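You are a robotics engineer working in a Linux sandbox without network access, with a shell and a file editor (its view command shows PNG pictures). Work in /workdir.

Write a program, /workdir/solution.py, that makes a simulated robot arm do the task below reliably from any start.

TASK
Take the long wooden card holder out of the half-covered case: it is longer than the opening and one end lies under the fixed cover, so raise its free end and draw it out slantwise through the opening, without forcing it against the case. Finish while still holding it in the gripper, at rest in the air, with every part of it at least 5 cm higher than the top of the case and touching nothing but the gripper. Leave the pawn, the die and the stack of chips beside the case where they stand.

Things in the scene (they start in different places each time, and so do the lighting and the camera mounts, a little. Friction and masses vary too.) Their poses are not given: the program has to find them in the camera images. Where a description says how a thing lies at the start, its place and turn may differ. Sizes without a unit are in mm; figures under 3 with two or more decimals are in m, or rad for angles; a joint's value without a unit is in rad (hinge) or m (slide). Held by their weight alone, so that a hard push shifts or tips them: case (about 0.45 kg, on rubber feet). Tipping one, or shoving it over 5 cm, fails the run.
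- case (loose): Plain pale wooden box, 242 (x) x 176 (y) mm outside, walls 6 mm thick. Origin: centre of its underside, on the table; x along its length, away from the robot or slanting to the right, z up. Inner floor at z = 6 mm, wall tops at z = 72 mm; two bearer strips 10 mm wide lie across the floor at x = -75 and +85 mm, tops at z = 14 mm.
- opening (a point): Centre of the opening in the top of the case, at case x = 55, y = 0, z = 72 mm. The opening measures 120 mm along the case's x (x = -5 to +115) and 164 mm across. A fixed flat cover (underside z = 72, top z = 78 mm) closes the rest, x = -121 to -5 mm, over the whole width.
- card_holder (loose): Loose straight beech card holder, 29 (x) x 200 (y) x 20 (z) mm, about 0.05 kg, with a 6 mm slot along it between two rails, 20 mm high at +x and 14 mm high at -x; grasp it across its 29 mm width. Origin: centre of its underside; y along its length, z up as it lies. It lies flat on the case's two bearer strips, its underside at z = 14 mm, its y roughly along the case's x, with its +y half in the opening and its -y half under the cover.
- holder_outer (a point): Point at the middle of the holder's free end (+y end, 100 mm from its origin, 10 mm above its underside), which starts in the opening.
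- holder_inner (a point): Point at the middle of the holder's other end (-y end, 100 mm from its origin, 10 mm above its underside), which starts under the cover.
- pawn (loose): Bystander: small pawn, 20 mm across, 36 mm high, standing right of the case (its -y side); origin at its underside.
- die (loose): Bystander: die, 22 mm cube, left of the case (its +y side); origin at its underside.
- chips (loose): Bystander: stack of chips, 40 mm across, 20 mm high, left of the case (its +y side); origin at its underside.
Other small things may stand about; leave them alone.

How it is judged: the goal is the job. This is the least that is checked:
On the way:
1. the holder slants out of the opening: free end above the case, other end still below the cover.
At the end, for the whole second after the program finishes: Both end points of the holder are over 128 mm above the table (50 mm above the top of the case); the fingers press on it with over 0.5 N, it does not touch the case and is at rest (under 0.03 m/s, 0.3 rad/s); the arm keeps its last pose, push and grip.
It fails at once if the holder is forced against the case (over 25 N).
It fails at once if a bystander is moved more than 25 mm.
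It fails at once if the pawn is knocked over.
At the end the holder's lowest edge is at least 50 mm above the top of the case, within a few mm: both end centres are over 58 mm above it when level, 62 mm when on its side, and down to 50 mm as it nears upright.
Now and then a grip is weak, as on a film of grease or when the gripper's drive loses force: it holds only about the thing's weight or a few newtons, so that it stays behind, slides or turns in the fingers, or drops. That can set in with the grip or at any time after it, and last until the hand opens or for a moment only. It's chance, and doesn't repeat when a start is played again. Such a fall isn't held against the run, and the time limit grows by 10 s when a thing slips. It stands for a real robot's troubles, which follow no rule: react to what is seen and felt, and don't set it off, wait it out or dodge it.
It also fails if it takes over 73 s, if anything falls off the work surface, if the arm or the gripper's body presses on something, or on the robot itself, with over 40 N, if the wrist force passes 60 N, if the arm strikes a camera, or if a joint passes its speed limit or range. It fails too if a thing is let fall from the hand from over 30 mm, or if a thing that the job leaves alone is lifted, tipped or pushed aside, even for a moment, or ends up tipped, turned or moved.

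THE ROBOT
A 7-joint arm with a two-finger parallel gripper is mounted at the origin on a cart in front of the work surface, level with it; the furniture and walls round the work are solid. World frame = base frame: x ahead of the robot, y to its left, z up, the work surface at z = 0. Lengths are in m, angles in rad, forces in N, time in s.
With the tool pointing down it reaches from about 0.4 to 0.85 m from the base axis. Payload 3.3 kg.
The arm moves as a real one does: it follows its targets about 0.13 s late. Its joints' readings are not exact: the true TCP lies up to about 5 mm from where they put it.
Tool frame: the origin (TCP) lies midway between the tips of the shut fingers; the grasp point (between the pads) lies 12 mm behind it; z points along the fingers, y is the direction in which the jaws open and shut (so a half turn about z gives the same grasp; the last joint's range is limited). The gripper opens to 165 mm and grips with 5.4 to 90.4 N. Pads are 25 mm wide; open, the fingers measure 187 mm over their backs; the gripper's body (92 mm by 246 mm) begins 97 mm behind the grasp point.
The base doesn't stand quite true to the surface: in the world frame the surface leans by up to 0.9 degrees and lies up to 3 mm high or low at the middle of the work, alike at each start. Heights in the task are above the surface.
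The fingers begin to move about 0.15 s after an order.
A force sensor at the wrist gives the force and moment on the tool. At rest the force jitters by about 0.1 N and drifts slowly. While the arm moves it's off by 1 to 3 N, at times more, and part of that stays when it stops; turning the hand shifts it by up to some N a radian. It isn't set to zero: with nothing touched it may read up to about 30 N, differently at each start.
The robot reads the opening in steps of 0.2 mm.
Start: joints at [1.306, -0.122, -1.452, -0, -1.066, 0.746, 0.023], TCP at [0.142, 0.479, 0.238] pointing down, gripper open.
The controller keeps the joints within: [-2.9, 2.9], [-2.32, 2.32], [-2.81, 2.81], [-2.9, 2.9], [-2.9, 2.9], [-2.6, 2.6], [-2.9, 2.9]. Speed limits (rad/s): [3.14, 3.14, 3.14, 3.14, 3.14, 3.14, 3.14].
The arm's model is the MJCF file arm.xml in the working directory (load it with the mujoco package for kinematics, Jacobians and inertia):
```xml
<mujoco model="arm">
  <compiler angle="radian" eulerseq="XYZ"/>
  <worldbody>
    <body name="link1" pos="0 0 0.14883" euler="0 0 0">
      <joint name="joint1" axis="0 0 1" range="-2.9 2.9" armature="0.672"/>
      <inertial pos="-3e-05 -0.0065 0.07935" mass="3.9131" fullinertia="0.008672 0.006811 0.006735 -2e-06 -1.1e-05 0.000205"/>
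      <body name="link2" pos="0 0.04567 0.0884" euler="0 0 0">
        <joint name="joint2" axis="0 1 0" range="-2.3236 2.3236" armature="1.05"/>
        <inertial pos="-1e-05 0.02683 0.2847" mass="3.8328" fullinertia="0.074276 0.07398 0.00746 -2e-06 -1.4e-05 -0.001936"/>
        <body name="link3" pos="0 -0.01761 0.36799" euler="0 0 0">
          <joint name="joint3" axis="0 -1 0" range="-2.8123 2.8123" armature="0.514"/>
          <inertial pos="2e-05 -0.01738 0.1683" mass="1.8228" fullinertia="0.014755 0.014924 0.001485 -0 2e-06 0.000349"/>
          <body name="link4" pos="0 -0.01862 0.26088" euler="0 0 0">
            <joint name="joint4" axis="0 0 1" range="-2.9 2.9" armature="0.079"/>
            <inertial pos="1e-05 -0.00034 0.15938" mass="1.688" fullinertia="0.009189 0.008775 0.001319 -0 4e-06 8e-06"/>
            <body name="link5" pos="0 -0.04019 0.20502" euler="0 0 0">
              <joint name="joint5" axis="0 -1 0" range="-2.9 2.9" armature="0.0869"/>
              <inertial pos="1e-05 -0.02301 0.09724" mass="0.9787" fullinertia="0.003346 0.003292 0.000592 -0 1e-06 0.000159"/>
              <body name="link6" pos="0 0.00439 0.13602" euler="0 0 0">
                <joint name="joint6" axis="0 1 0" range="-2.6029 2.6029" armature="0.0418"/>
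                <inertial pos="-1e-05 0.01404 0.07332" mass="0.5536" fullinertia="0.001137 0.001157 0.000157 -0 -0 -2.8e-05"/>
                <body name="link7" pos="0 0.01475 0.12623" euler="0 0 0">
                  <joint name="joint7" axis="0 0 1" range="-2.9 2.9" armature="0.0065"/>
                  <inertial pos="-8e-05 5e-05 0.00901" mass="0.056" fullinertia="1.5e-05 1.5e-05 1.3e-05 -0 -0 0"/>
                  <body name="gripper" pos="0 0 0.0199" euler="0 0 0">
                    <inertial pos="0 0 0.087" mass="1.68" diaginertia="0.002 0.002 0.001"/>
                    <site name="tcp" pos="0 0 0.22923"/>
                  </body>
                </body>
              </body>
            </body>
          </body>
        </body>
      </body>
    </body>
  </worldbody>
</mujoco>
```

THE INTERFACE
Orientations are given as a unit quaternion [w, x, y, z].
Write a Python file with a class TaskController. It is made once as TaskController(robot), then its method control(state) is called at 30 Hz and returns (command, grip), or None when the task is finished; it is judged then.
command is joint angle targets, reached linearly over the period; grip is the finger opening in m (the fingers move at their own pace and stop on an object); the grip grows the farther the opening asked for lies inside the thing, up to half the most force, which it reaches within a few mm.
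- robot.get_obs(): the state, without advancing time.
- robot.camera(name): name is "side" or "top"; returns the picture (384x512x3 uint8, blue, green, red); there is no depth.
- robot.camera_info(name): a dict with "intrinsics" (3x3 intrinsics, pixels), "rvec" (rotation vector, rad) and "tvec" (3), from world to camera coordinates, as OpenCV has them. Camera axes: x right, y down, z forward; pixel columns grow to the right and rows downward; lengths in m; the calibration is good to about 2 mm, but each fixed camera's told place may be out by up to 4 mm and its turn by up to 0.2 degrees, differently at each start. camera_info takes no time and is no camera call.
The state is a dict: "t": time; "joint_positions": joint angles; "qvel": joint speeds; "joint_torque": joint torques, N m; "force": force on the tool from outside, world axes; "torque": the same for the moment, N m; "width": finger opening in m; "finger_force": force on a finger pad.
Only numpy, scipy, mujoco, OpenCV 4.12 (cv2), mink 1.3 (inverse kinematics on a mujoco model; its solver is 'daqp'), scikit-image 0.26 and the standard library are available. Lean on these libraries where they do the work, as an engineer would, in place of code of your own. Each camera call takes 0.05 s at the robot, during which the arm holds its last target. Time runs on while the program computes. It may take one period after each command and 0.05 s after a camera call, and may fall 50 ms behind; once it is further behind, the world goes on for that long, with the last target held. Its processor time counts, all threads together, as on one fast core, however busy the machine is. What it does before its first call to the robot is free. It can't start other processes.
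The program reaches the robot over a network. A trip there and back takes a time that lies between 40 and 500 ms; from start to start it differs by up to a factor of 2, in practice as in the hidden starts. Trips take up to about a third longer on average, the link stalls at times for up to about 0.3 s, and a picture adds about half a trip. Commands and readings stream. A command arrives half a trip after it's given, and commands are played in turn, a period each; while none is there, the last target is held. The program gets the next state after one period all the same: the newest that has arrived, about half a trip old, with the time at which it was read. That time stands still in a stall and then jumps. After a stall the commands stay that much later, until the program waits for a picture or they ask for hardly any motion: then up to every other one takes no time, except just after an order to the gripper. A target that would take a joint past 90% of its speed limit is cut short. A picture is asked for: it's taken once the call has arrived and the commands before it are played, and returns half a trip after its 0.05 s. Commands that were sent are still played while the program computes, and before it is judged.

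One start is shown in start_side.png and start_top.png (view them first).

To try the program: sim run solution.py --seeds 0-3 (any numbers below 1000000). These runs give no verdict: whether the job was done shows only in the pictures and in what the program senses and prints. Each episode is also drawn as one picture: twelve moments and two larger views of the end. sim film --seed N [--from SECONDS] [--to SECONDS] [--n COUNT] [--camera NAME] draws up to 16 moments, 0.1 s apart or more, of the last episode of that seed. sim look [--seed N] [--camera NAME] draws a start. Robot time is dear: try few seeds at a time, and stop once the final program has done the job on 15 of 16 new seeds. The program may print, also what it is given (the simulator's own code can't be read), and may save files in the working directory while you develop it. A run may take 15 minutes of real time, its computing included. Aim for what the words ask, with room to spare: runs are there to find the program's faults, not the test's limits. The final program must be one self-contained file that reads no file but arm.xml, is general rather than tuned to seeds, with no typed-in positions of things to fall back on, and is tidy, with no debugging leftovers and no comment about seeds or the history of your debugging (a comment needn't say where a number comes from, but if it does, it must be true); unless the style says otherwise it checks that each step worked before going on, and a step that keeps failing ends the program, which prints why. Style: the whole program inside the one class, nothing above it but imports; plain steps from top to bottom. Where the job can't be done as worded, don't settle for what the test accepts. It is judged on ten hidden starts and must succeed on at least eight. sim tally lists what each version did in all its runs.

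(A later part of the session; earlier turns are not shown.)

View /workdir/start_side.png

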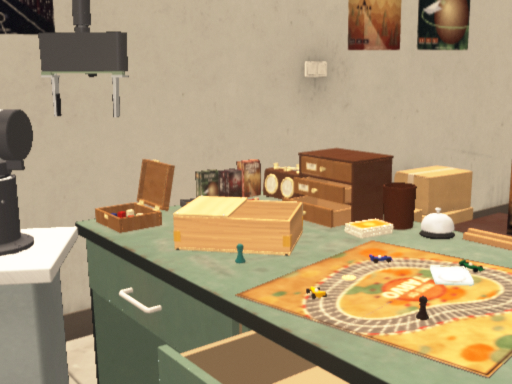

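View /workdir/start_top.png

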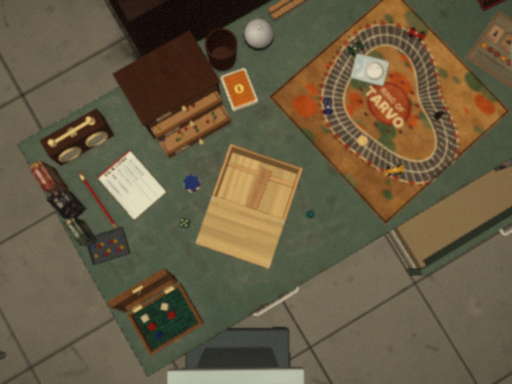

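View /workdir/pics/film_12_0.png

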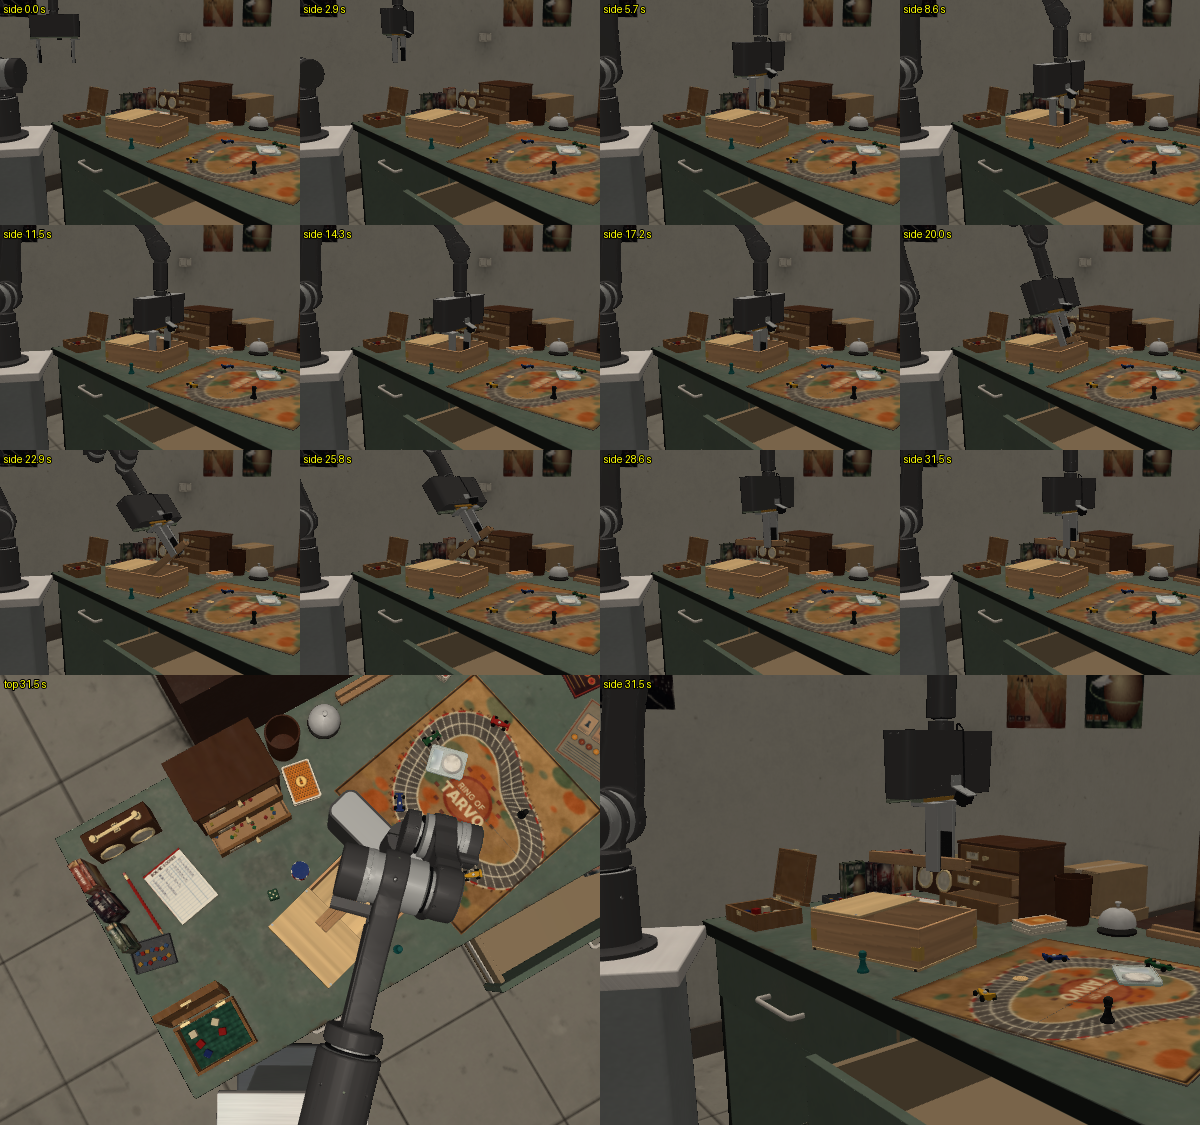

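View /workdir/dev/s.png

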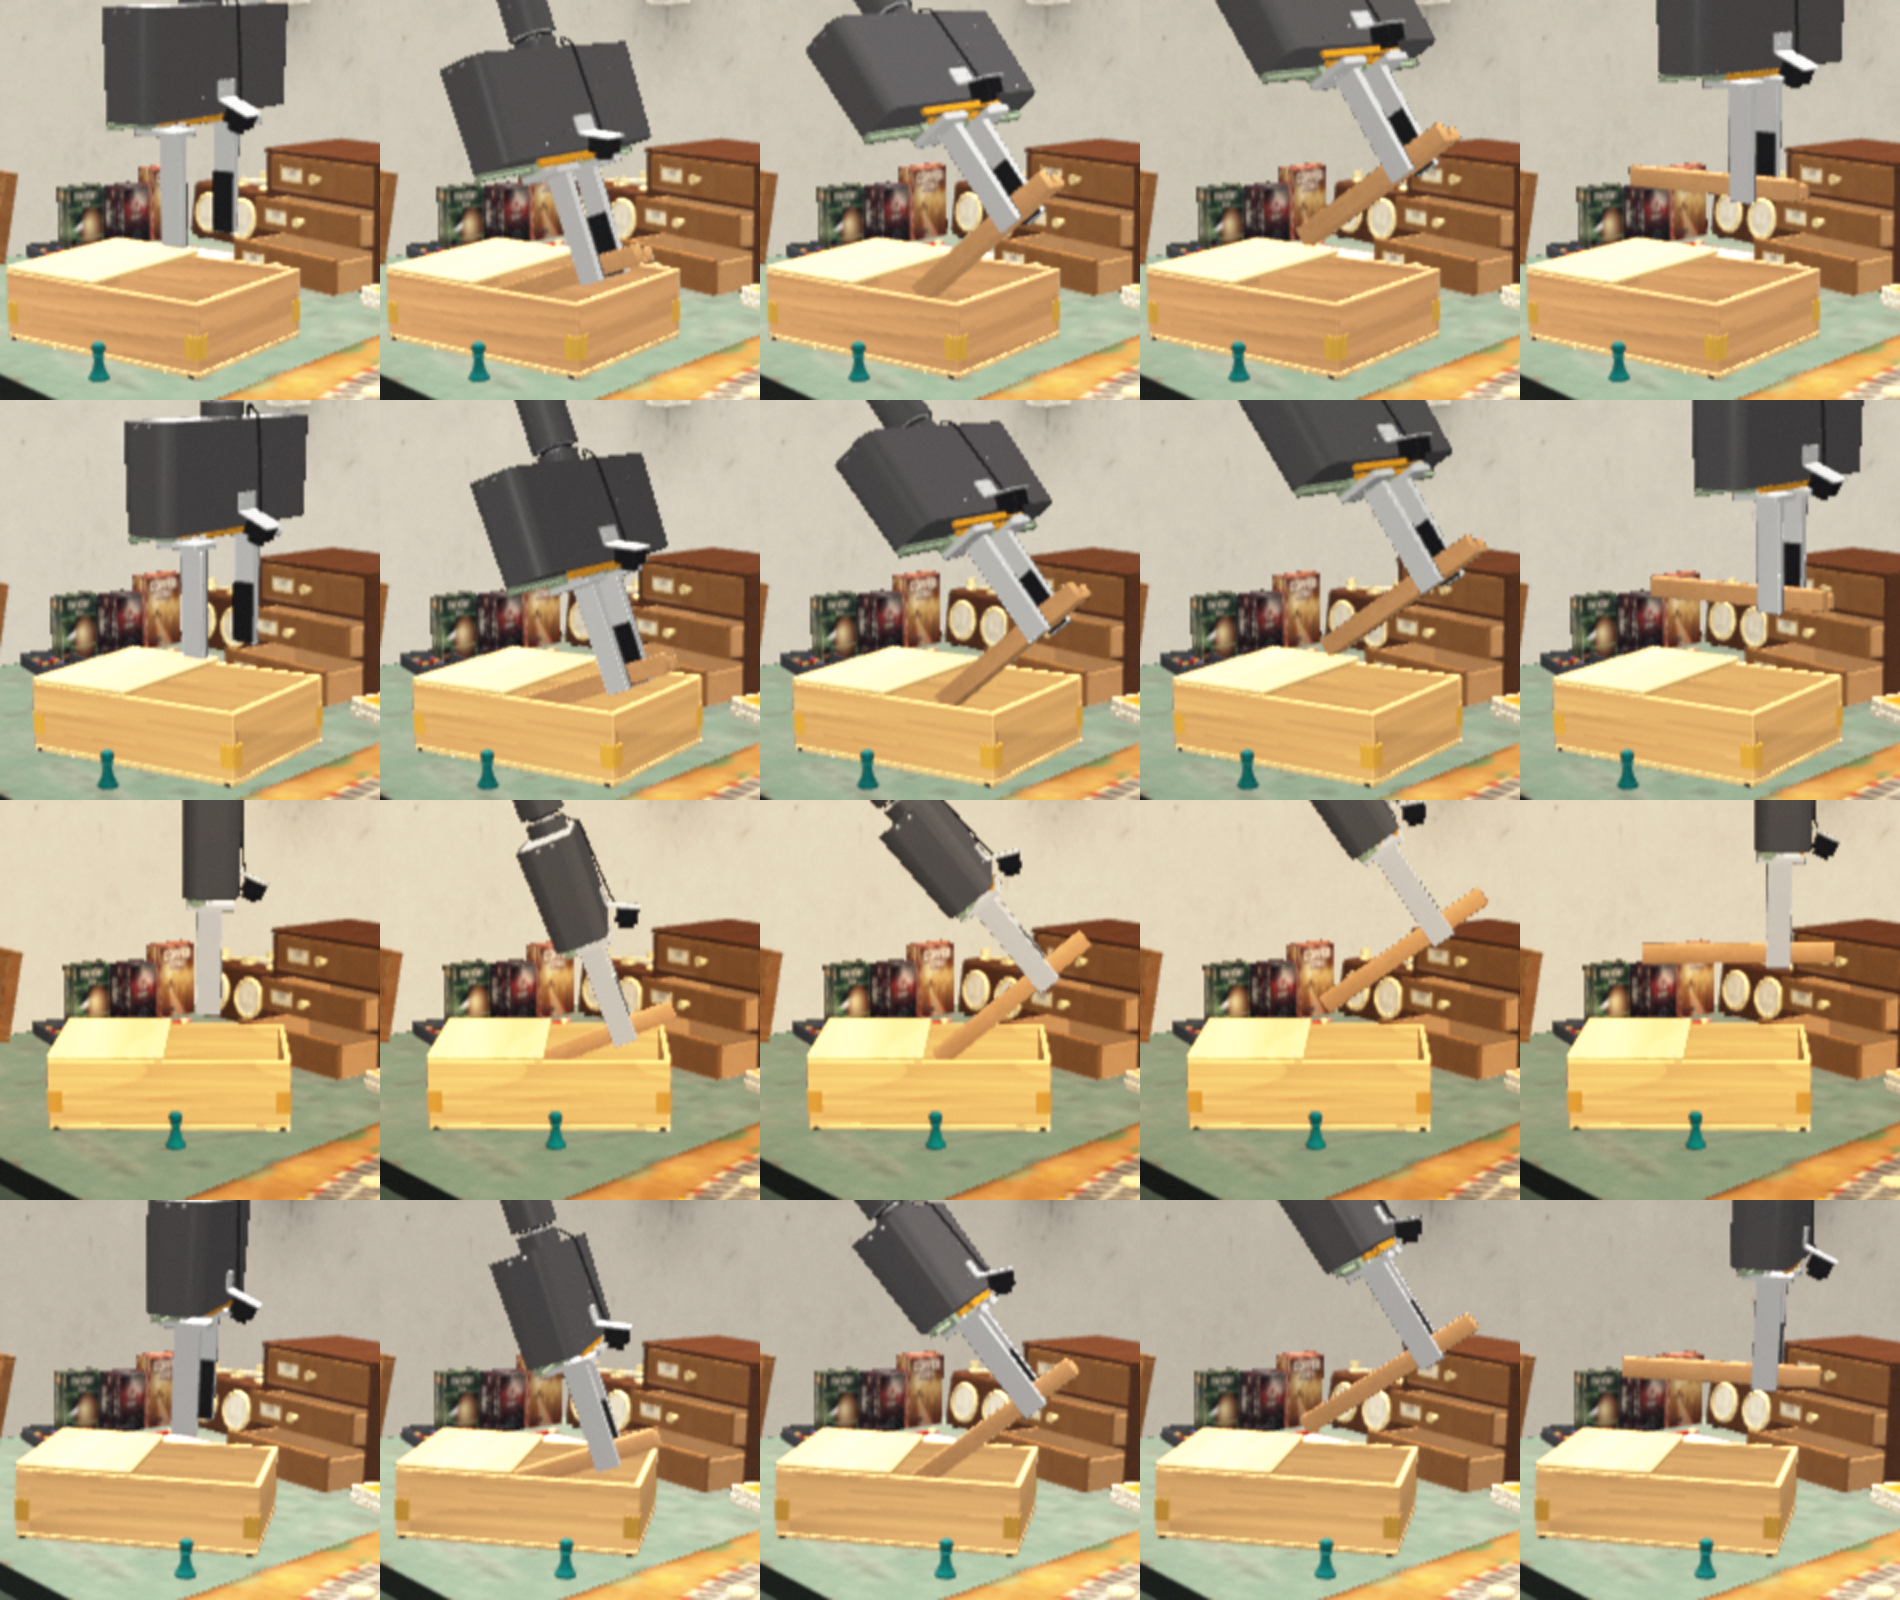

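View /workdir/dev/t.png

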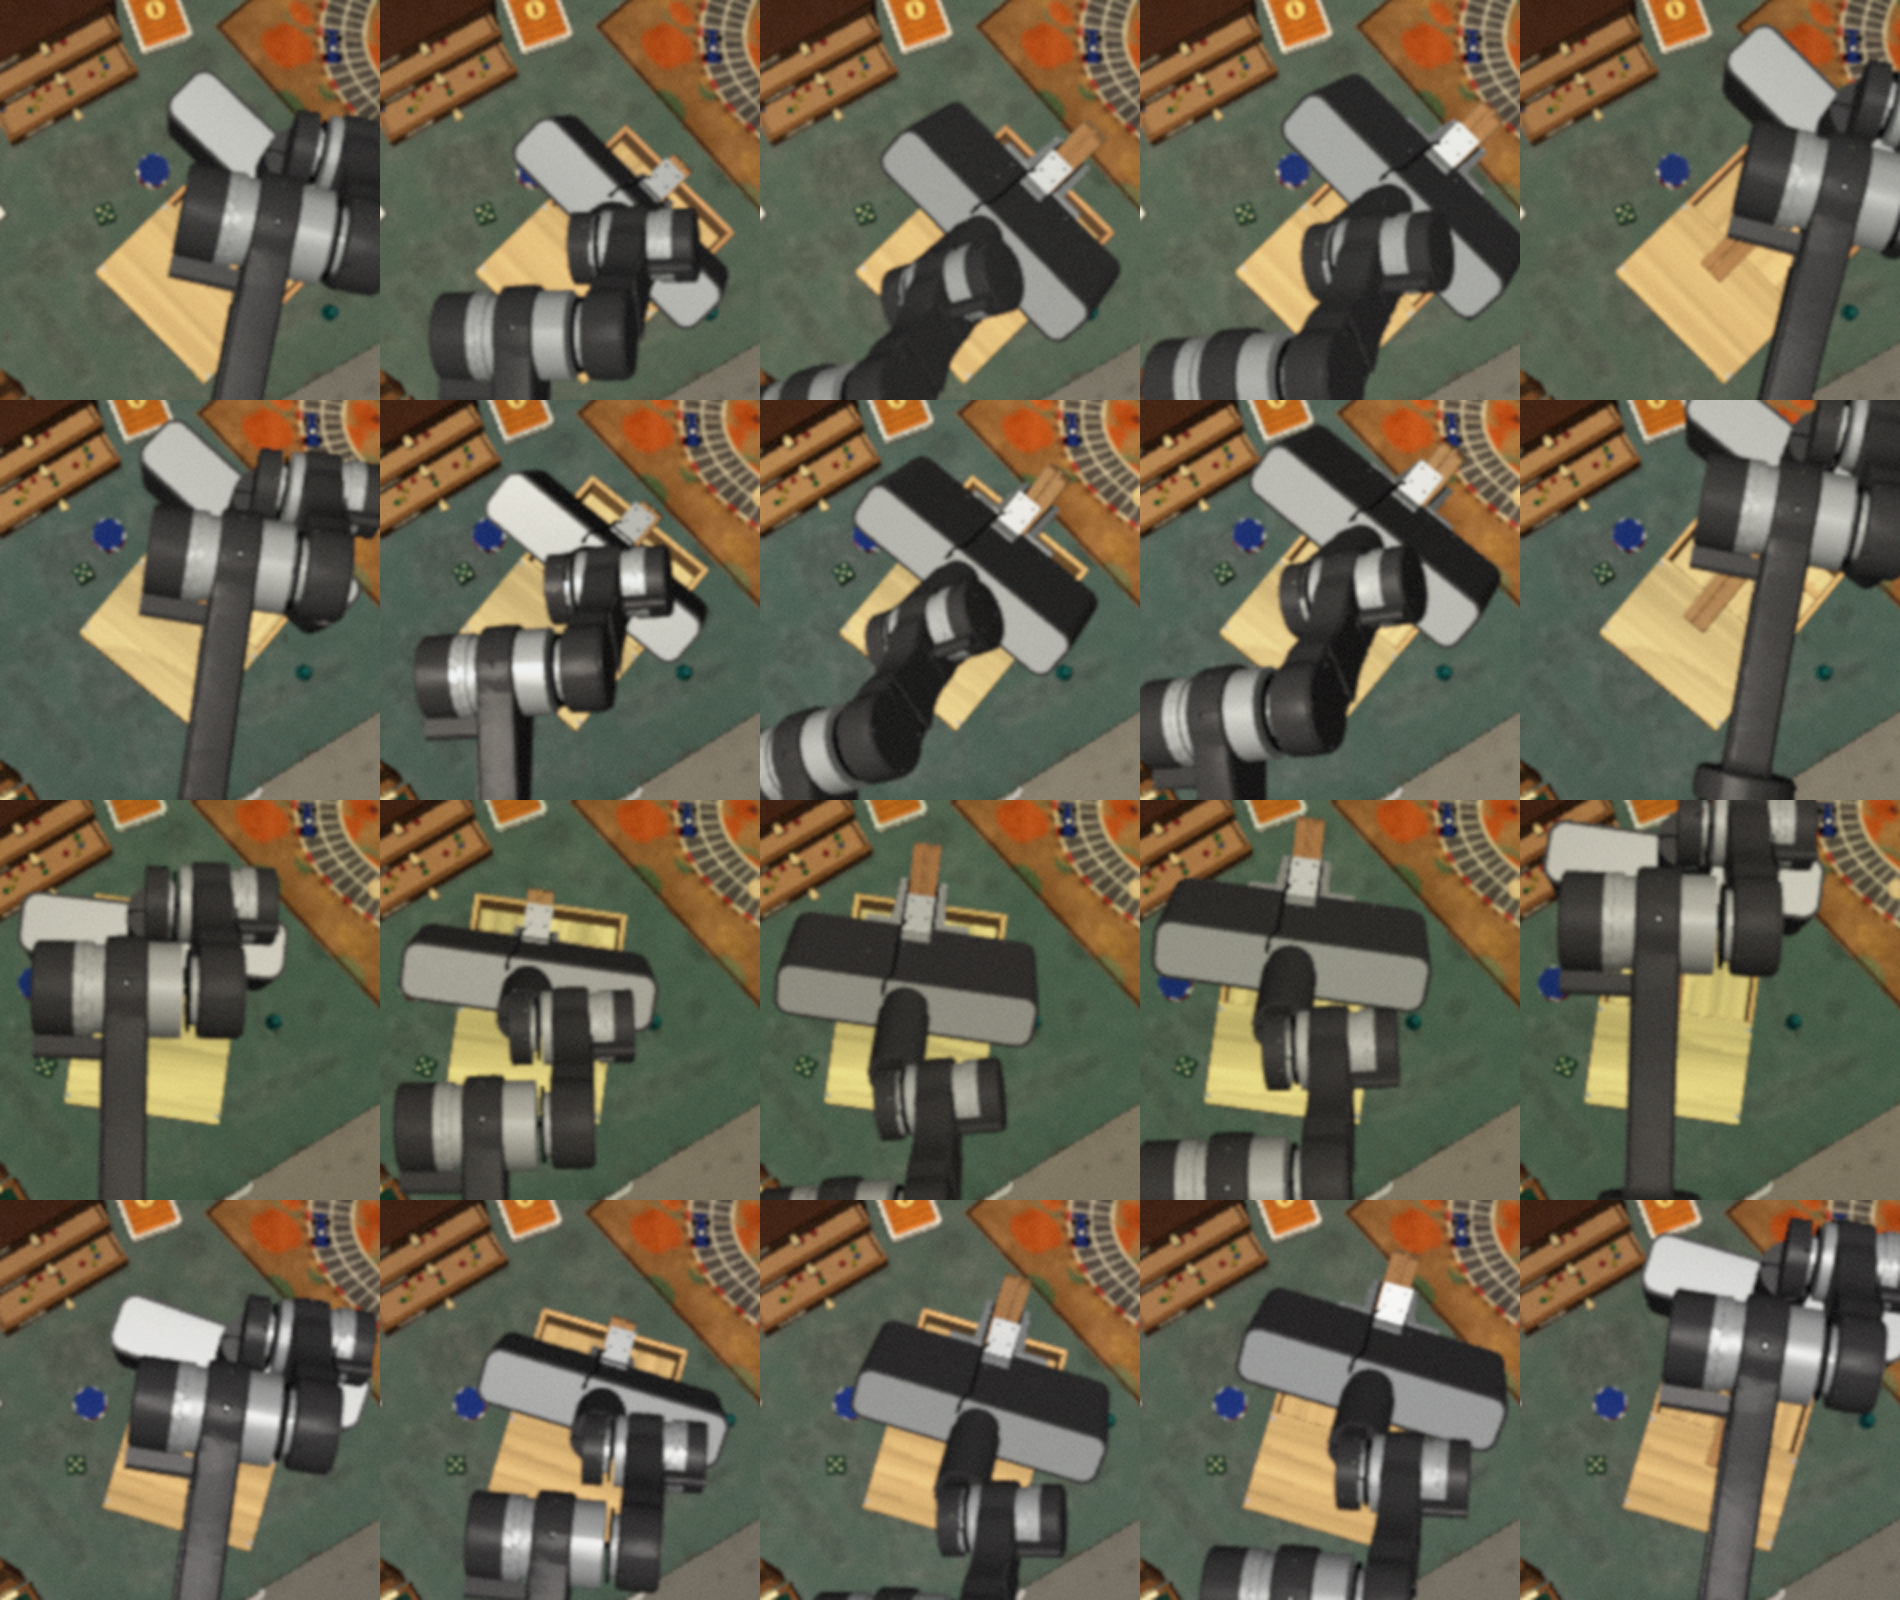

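```bash
cd /workdir; cat > dev/v4.py <<'E'
import pickle,glob,cv2,numpy as np
S=[]
for f in sorted(glob.glob('dev/r_*.pkl')):
    d=pickle.load(open(f,'rb'));B=cv2.GaussianBlur(d['pics'][0][2].astype(np.float32),(0,0),.7)
    row=[]
    for p in d['pics']:
        if p[0] in('slant','steep','out','end'):
            I=cv2.GaussianBlur(p[2].astype(np.float32),(0,0),.7)
            print(p[0],np.median((I+1)/(B+1),axis=(0,1)).round(3),end=' ')
            D=np.linalg.norm(I-B,axis=2)
            a=np.log((I[...,2]+1)/(I[...,1]+1));b=np.log((I[...,1]+1)/(I[...,0]+1))
            wood=(a>.12)&(b>.15)
            m=wood&(D>25);print(np.percentile(a[m],[5,50,95]).round(2),np.percentile(b[m],[5,50,95]).round(2),np.percentile(I[...,2][m],[5,50,95]).round())
            V=np.clip(D*8,0,255)[...,None]*np.where(wood[...,None],[0,1,1],[1,.3,0])
            row.append(cv2.resize(V[70:270,170:360].astype(np.uint8),None,fx=2,fy=2,interpolation=cv2.INTER_NEAREST))
    S.append(np.hstack(row))
    L=d['log'];t=np.array([l[0]['t'] for l in L]);w=np.array([l[0]['width'] for l in L]);g=np.array([l[1][1] for l in L]);ff=np.array([l[0]['finger_force'] for l in L])
    k=np.argmax(g==0);print('close',(w[k:k+60:4]*1e3).round(1),ff[k:k+60:4].round())
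    F=np.array([l[0]['force'] for l in L]);print('fz',(F[k-70:k:3,2]-F[k-80,2]).round(1)); print('dev',np.linalg.norm(F[k+60:]-F[k+55],axis=1).max(), 'q',np.array([l[1][0] for l in L]).min(0).round(2),np.array([l[1][0] for l in L]).max(0).round(2))
cv2.imwrite('dev/s.png',np.vstack(S))
E
python dev/v4.py
```

View /workdir/dev/s.png

```text
slant [1.062 1.057 1.056] [0.17 0.3  0.37] [0.19 0.43 1.29] [106. 190. 215.]
steep [1.05  1.047 1.045] [0.18 0.31 0.34] [0.25 0.43 1.22] [119. 183. 231.]
out [1.036 1.033 1.032] [0.17 0.31 0.35] [0.23 0.43 1.16] [116. 181. 226.]
end [1.046 1.043 1.041] [0.16 0.3  0.34] [0.24 0.43 0.76] [126. 188. 234.]
close [75.1 75.1 75.1 75.1 67.6 37.6 28.7 28.7 28.7 28.7 28.7 28.7 28.7 28.7
 28.7] [ 4.  4.  2.  0.  0.  0. 45. 45. 45. 45. 45. 45. 45. 45. 45.]
fz [-0.3 -0.2  0.  -0.5 -0.5 -0.4 -0.2 -0.4 -0.3 -0.2 -0.2 -0.1 -0.2  0.
 -0.1  0.  -0.  -0.1 -0.1  2.   3.2  4.9  6.   7.5]
dev 3.2119336799120886 q [-0.24 -0.26 -2.01 -0.64 -1.1   0.21  0.02] [ 1.31  0.17 -1.28  0.   -0.81  0.8   1.43]
slant [1.065 1.06  1.057] [0.17 0.31 0.39] [0.2  0.44 1.15] [ 96. 193. 207.]
steep [1.052 1.049 1.046] [0.18 0.31 0.36] [0.22 0.45 1.19] [118. 186. 214.]
out [1.04  1.038 1.036] [0.16 0.31 0.38] [0.22 0.45 1.2 ] [106. 182. 205.]
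end [1.046 1.043 1.041] [0.16 0.31 0.35] [0.23 0.44 0.7 ] [119. 189. 228.]
close [75.1 75.1 75.1 75.1 56.6 28.7 28.7 28.7 28.7 28.7 28.7 28.7 28.7 28.7
 28.7] [ 3.  3.  0.  0.  0. 45. 45. 45. 45. 45. 45. 45. 45. 45. 45.]
fz [-0.3 -0.2 -0.3  0.1 -0.   0.3  0.  -0.   0.1  0.2  0.4  0.  -0.1 -0.3
 -0.1 -0.1 -0.3 -0.1  0.5  1.9  3.1  4.7  6.2  6.7]
dev 3.925929093999245 q [-0.21 -0.18 -1.94 -0.62 -1.1   0.2   0.02] [ 1.31  0.26 -1.2   0.   -0.77  0.83  1.43]
slant [1.027 1.025 1.019] [0.16 0.32 0.35] [0.21 0.52 0.56] [146. 221. 240.]
steep [1.025 1.022 1.018] [0.2  0.33 0.39] [0.26 0.52 0.56] [146. 215. 236.]
out [1.012 1.011 1.008] [0.17 0.34 0.39] [0.26 0.52 0.54] [149. 213. 235.]
end [1.012 1.011 1.008] [0.19 0.33 0.4 ] [0.26 0.52 0.55] [150. 215. 238.]
close [75.1 75.1 75.1 75.1 58.7 28.9 28.9 28.9 28.9 28.9 28.9 28.9 28.9 28.9
 28.9] [ 4.  3.  1.  0.  0. 45. 45. 45. 45. 45. 45. 45. 45. 45. 45.]
fz [-0.1  0.  -0.1 -0.2 -0.4 -0.2 -0.3 -0.2 -0.1 -0.   0.2  0.5  0.2  0.6
  0.5  0.   0.2  0.2  1.3  2.   3.1  4.6  6.4  7.3]
dev 2.055448533154689 q [-0.05 -0.34 -2.04 -0.19 -1.1   0.04  0.02] [ 1.31  0.22 -1.27  0.   -0.72  0.8   0.78]
slant [1.033 1.031 1.03 ] [0.17 0.29 0.32] [0.2  0.43 0.46] [133. 200. 243.]
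steep [1.028 1.026 1.025] [0.18 0.31 0.34] [0.25 0.43 0.77] [144. 185. 227.]
out [1.016 1.015 1.015] [0.17 0.31 0.36] [0.23 0.43 0.67] [146. 184. 221.]
end [1.016 1.015 1.014] [0.17 0.31 0.34] [0.26 0.43 0.45] [129. 195. 238.]
close [75.1 75.1 75.1 75.1 75.1 48.5 28.9 28.7 28.7 28.7 28.7 28.7 28.7 28.7
 28.7] [ 4.  5.  4.  4.  0.  0. 45. 45. 45. 45. 45. 45. 45. 45. 45.]
fz [-0.   0.1  0.1  0.  -0.2 -0.1 -0.2 -0.3 -0.2 -0.  -0.  -0.2 -0.2 -0.4
 -0.2  0.2 -0.1  0.2  1.6  2.3  3.6  4.8  6.5  8.2]
dev 1.7695710001676497 q [-0.16 -0.36 -2.06 -0.24 -1.1   0.04  0.02] [ 1.31  0.2  -1.29  0.   -0.74  0.8   1.  ]
```

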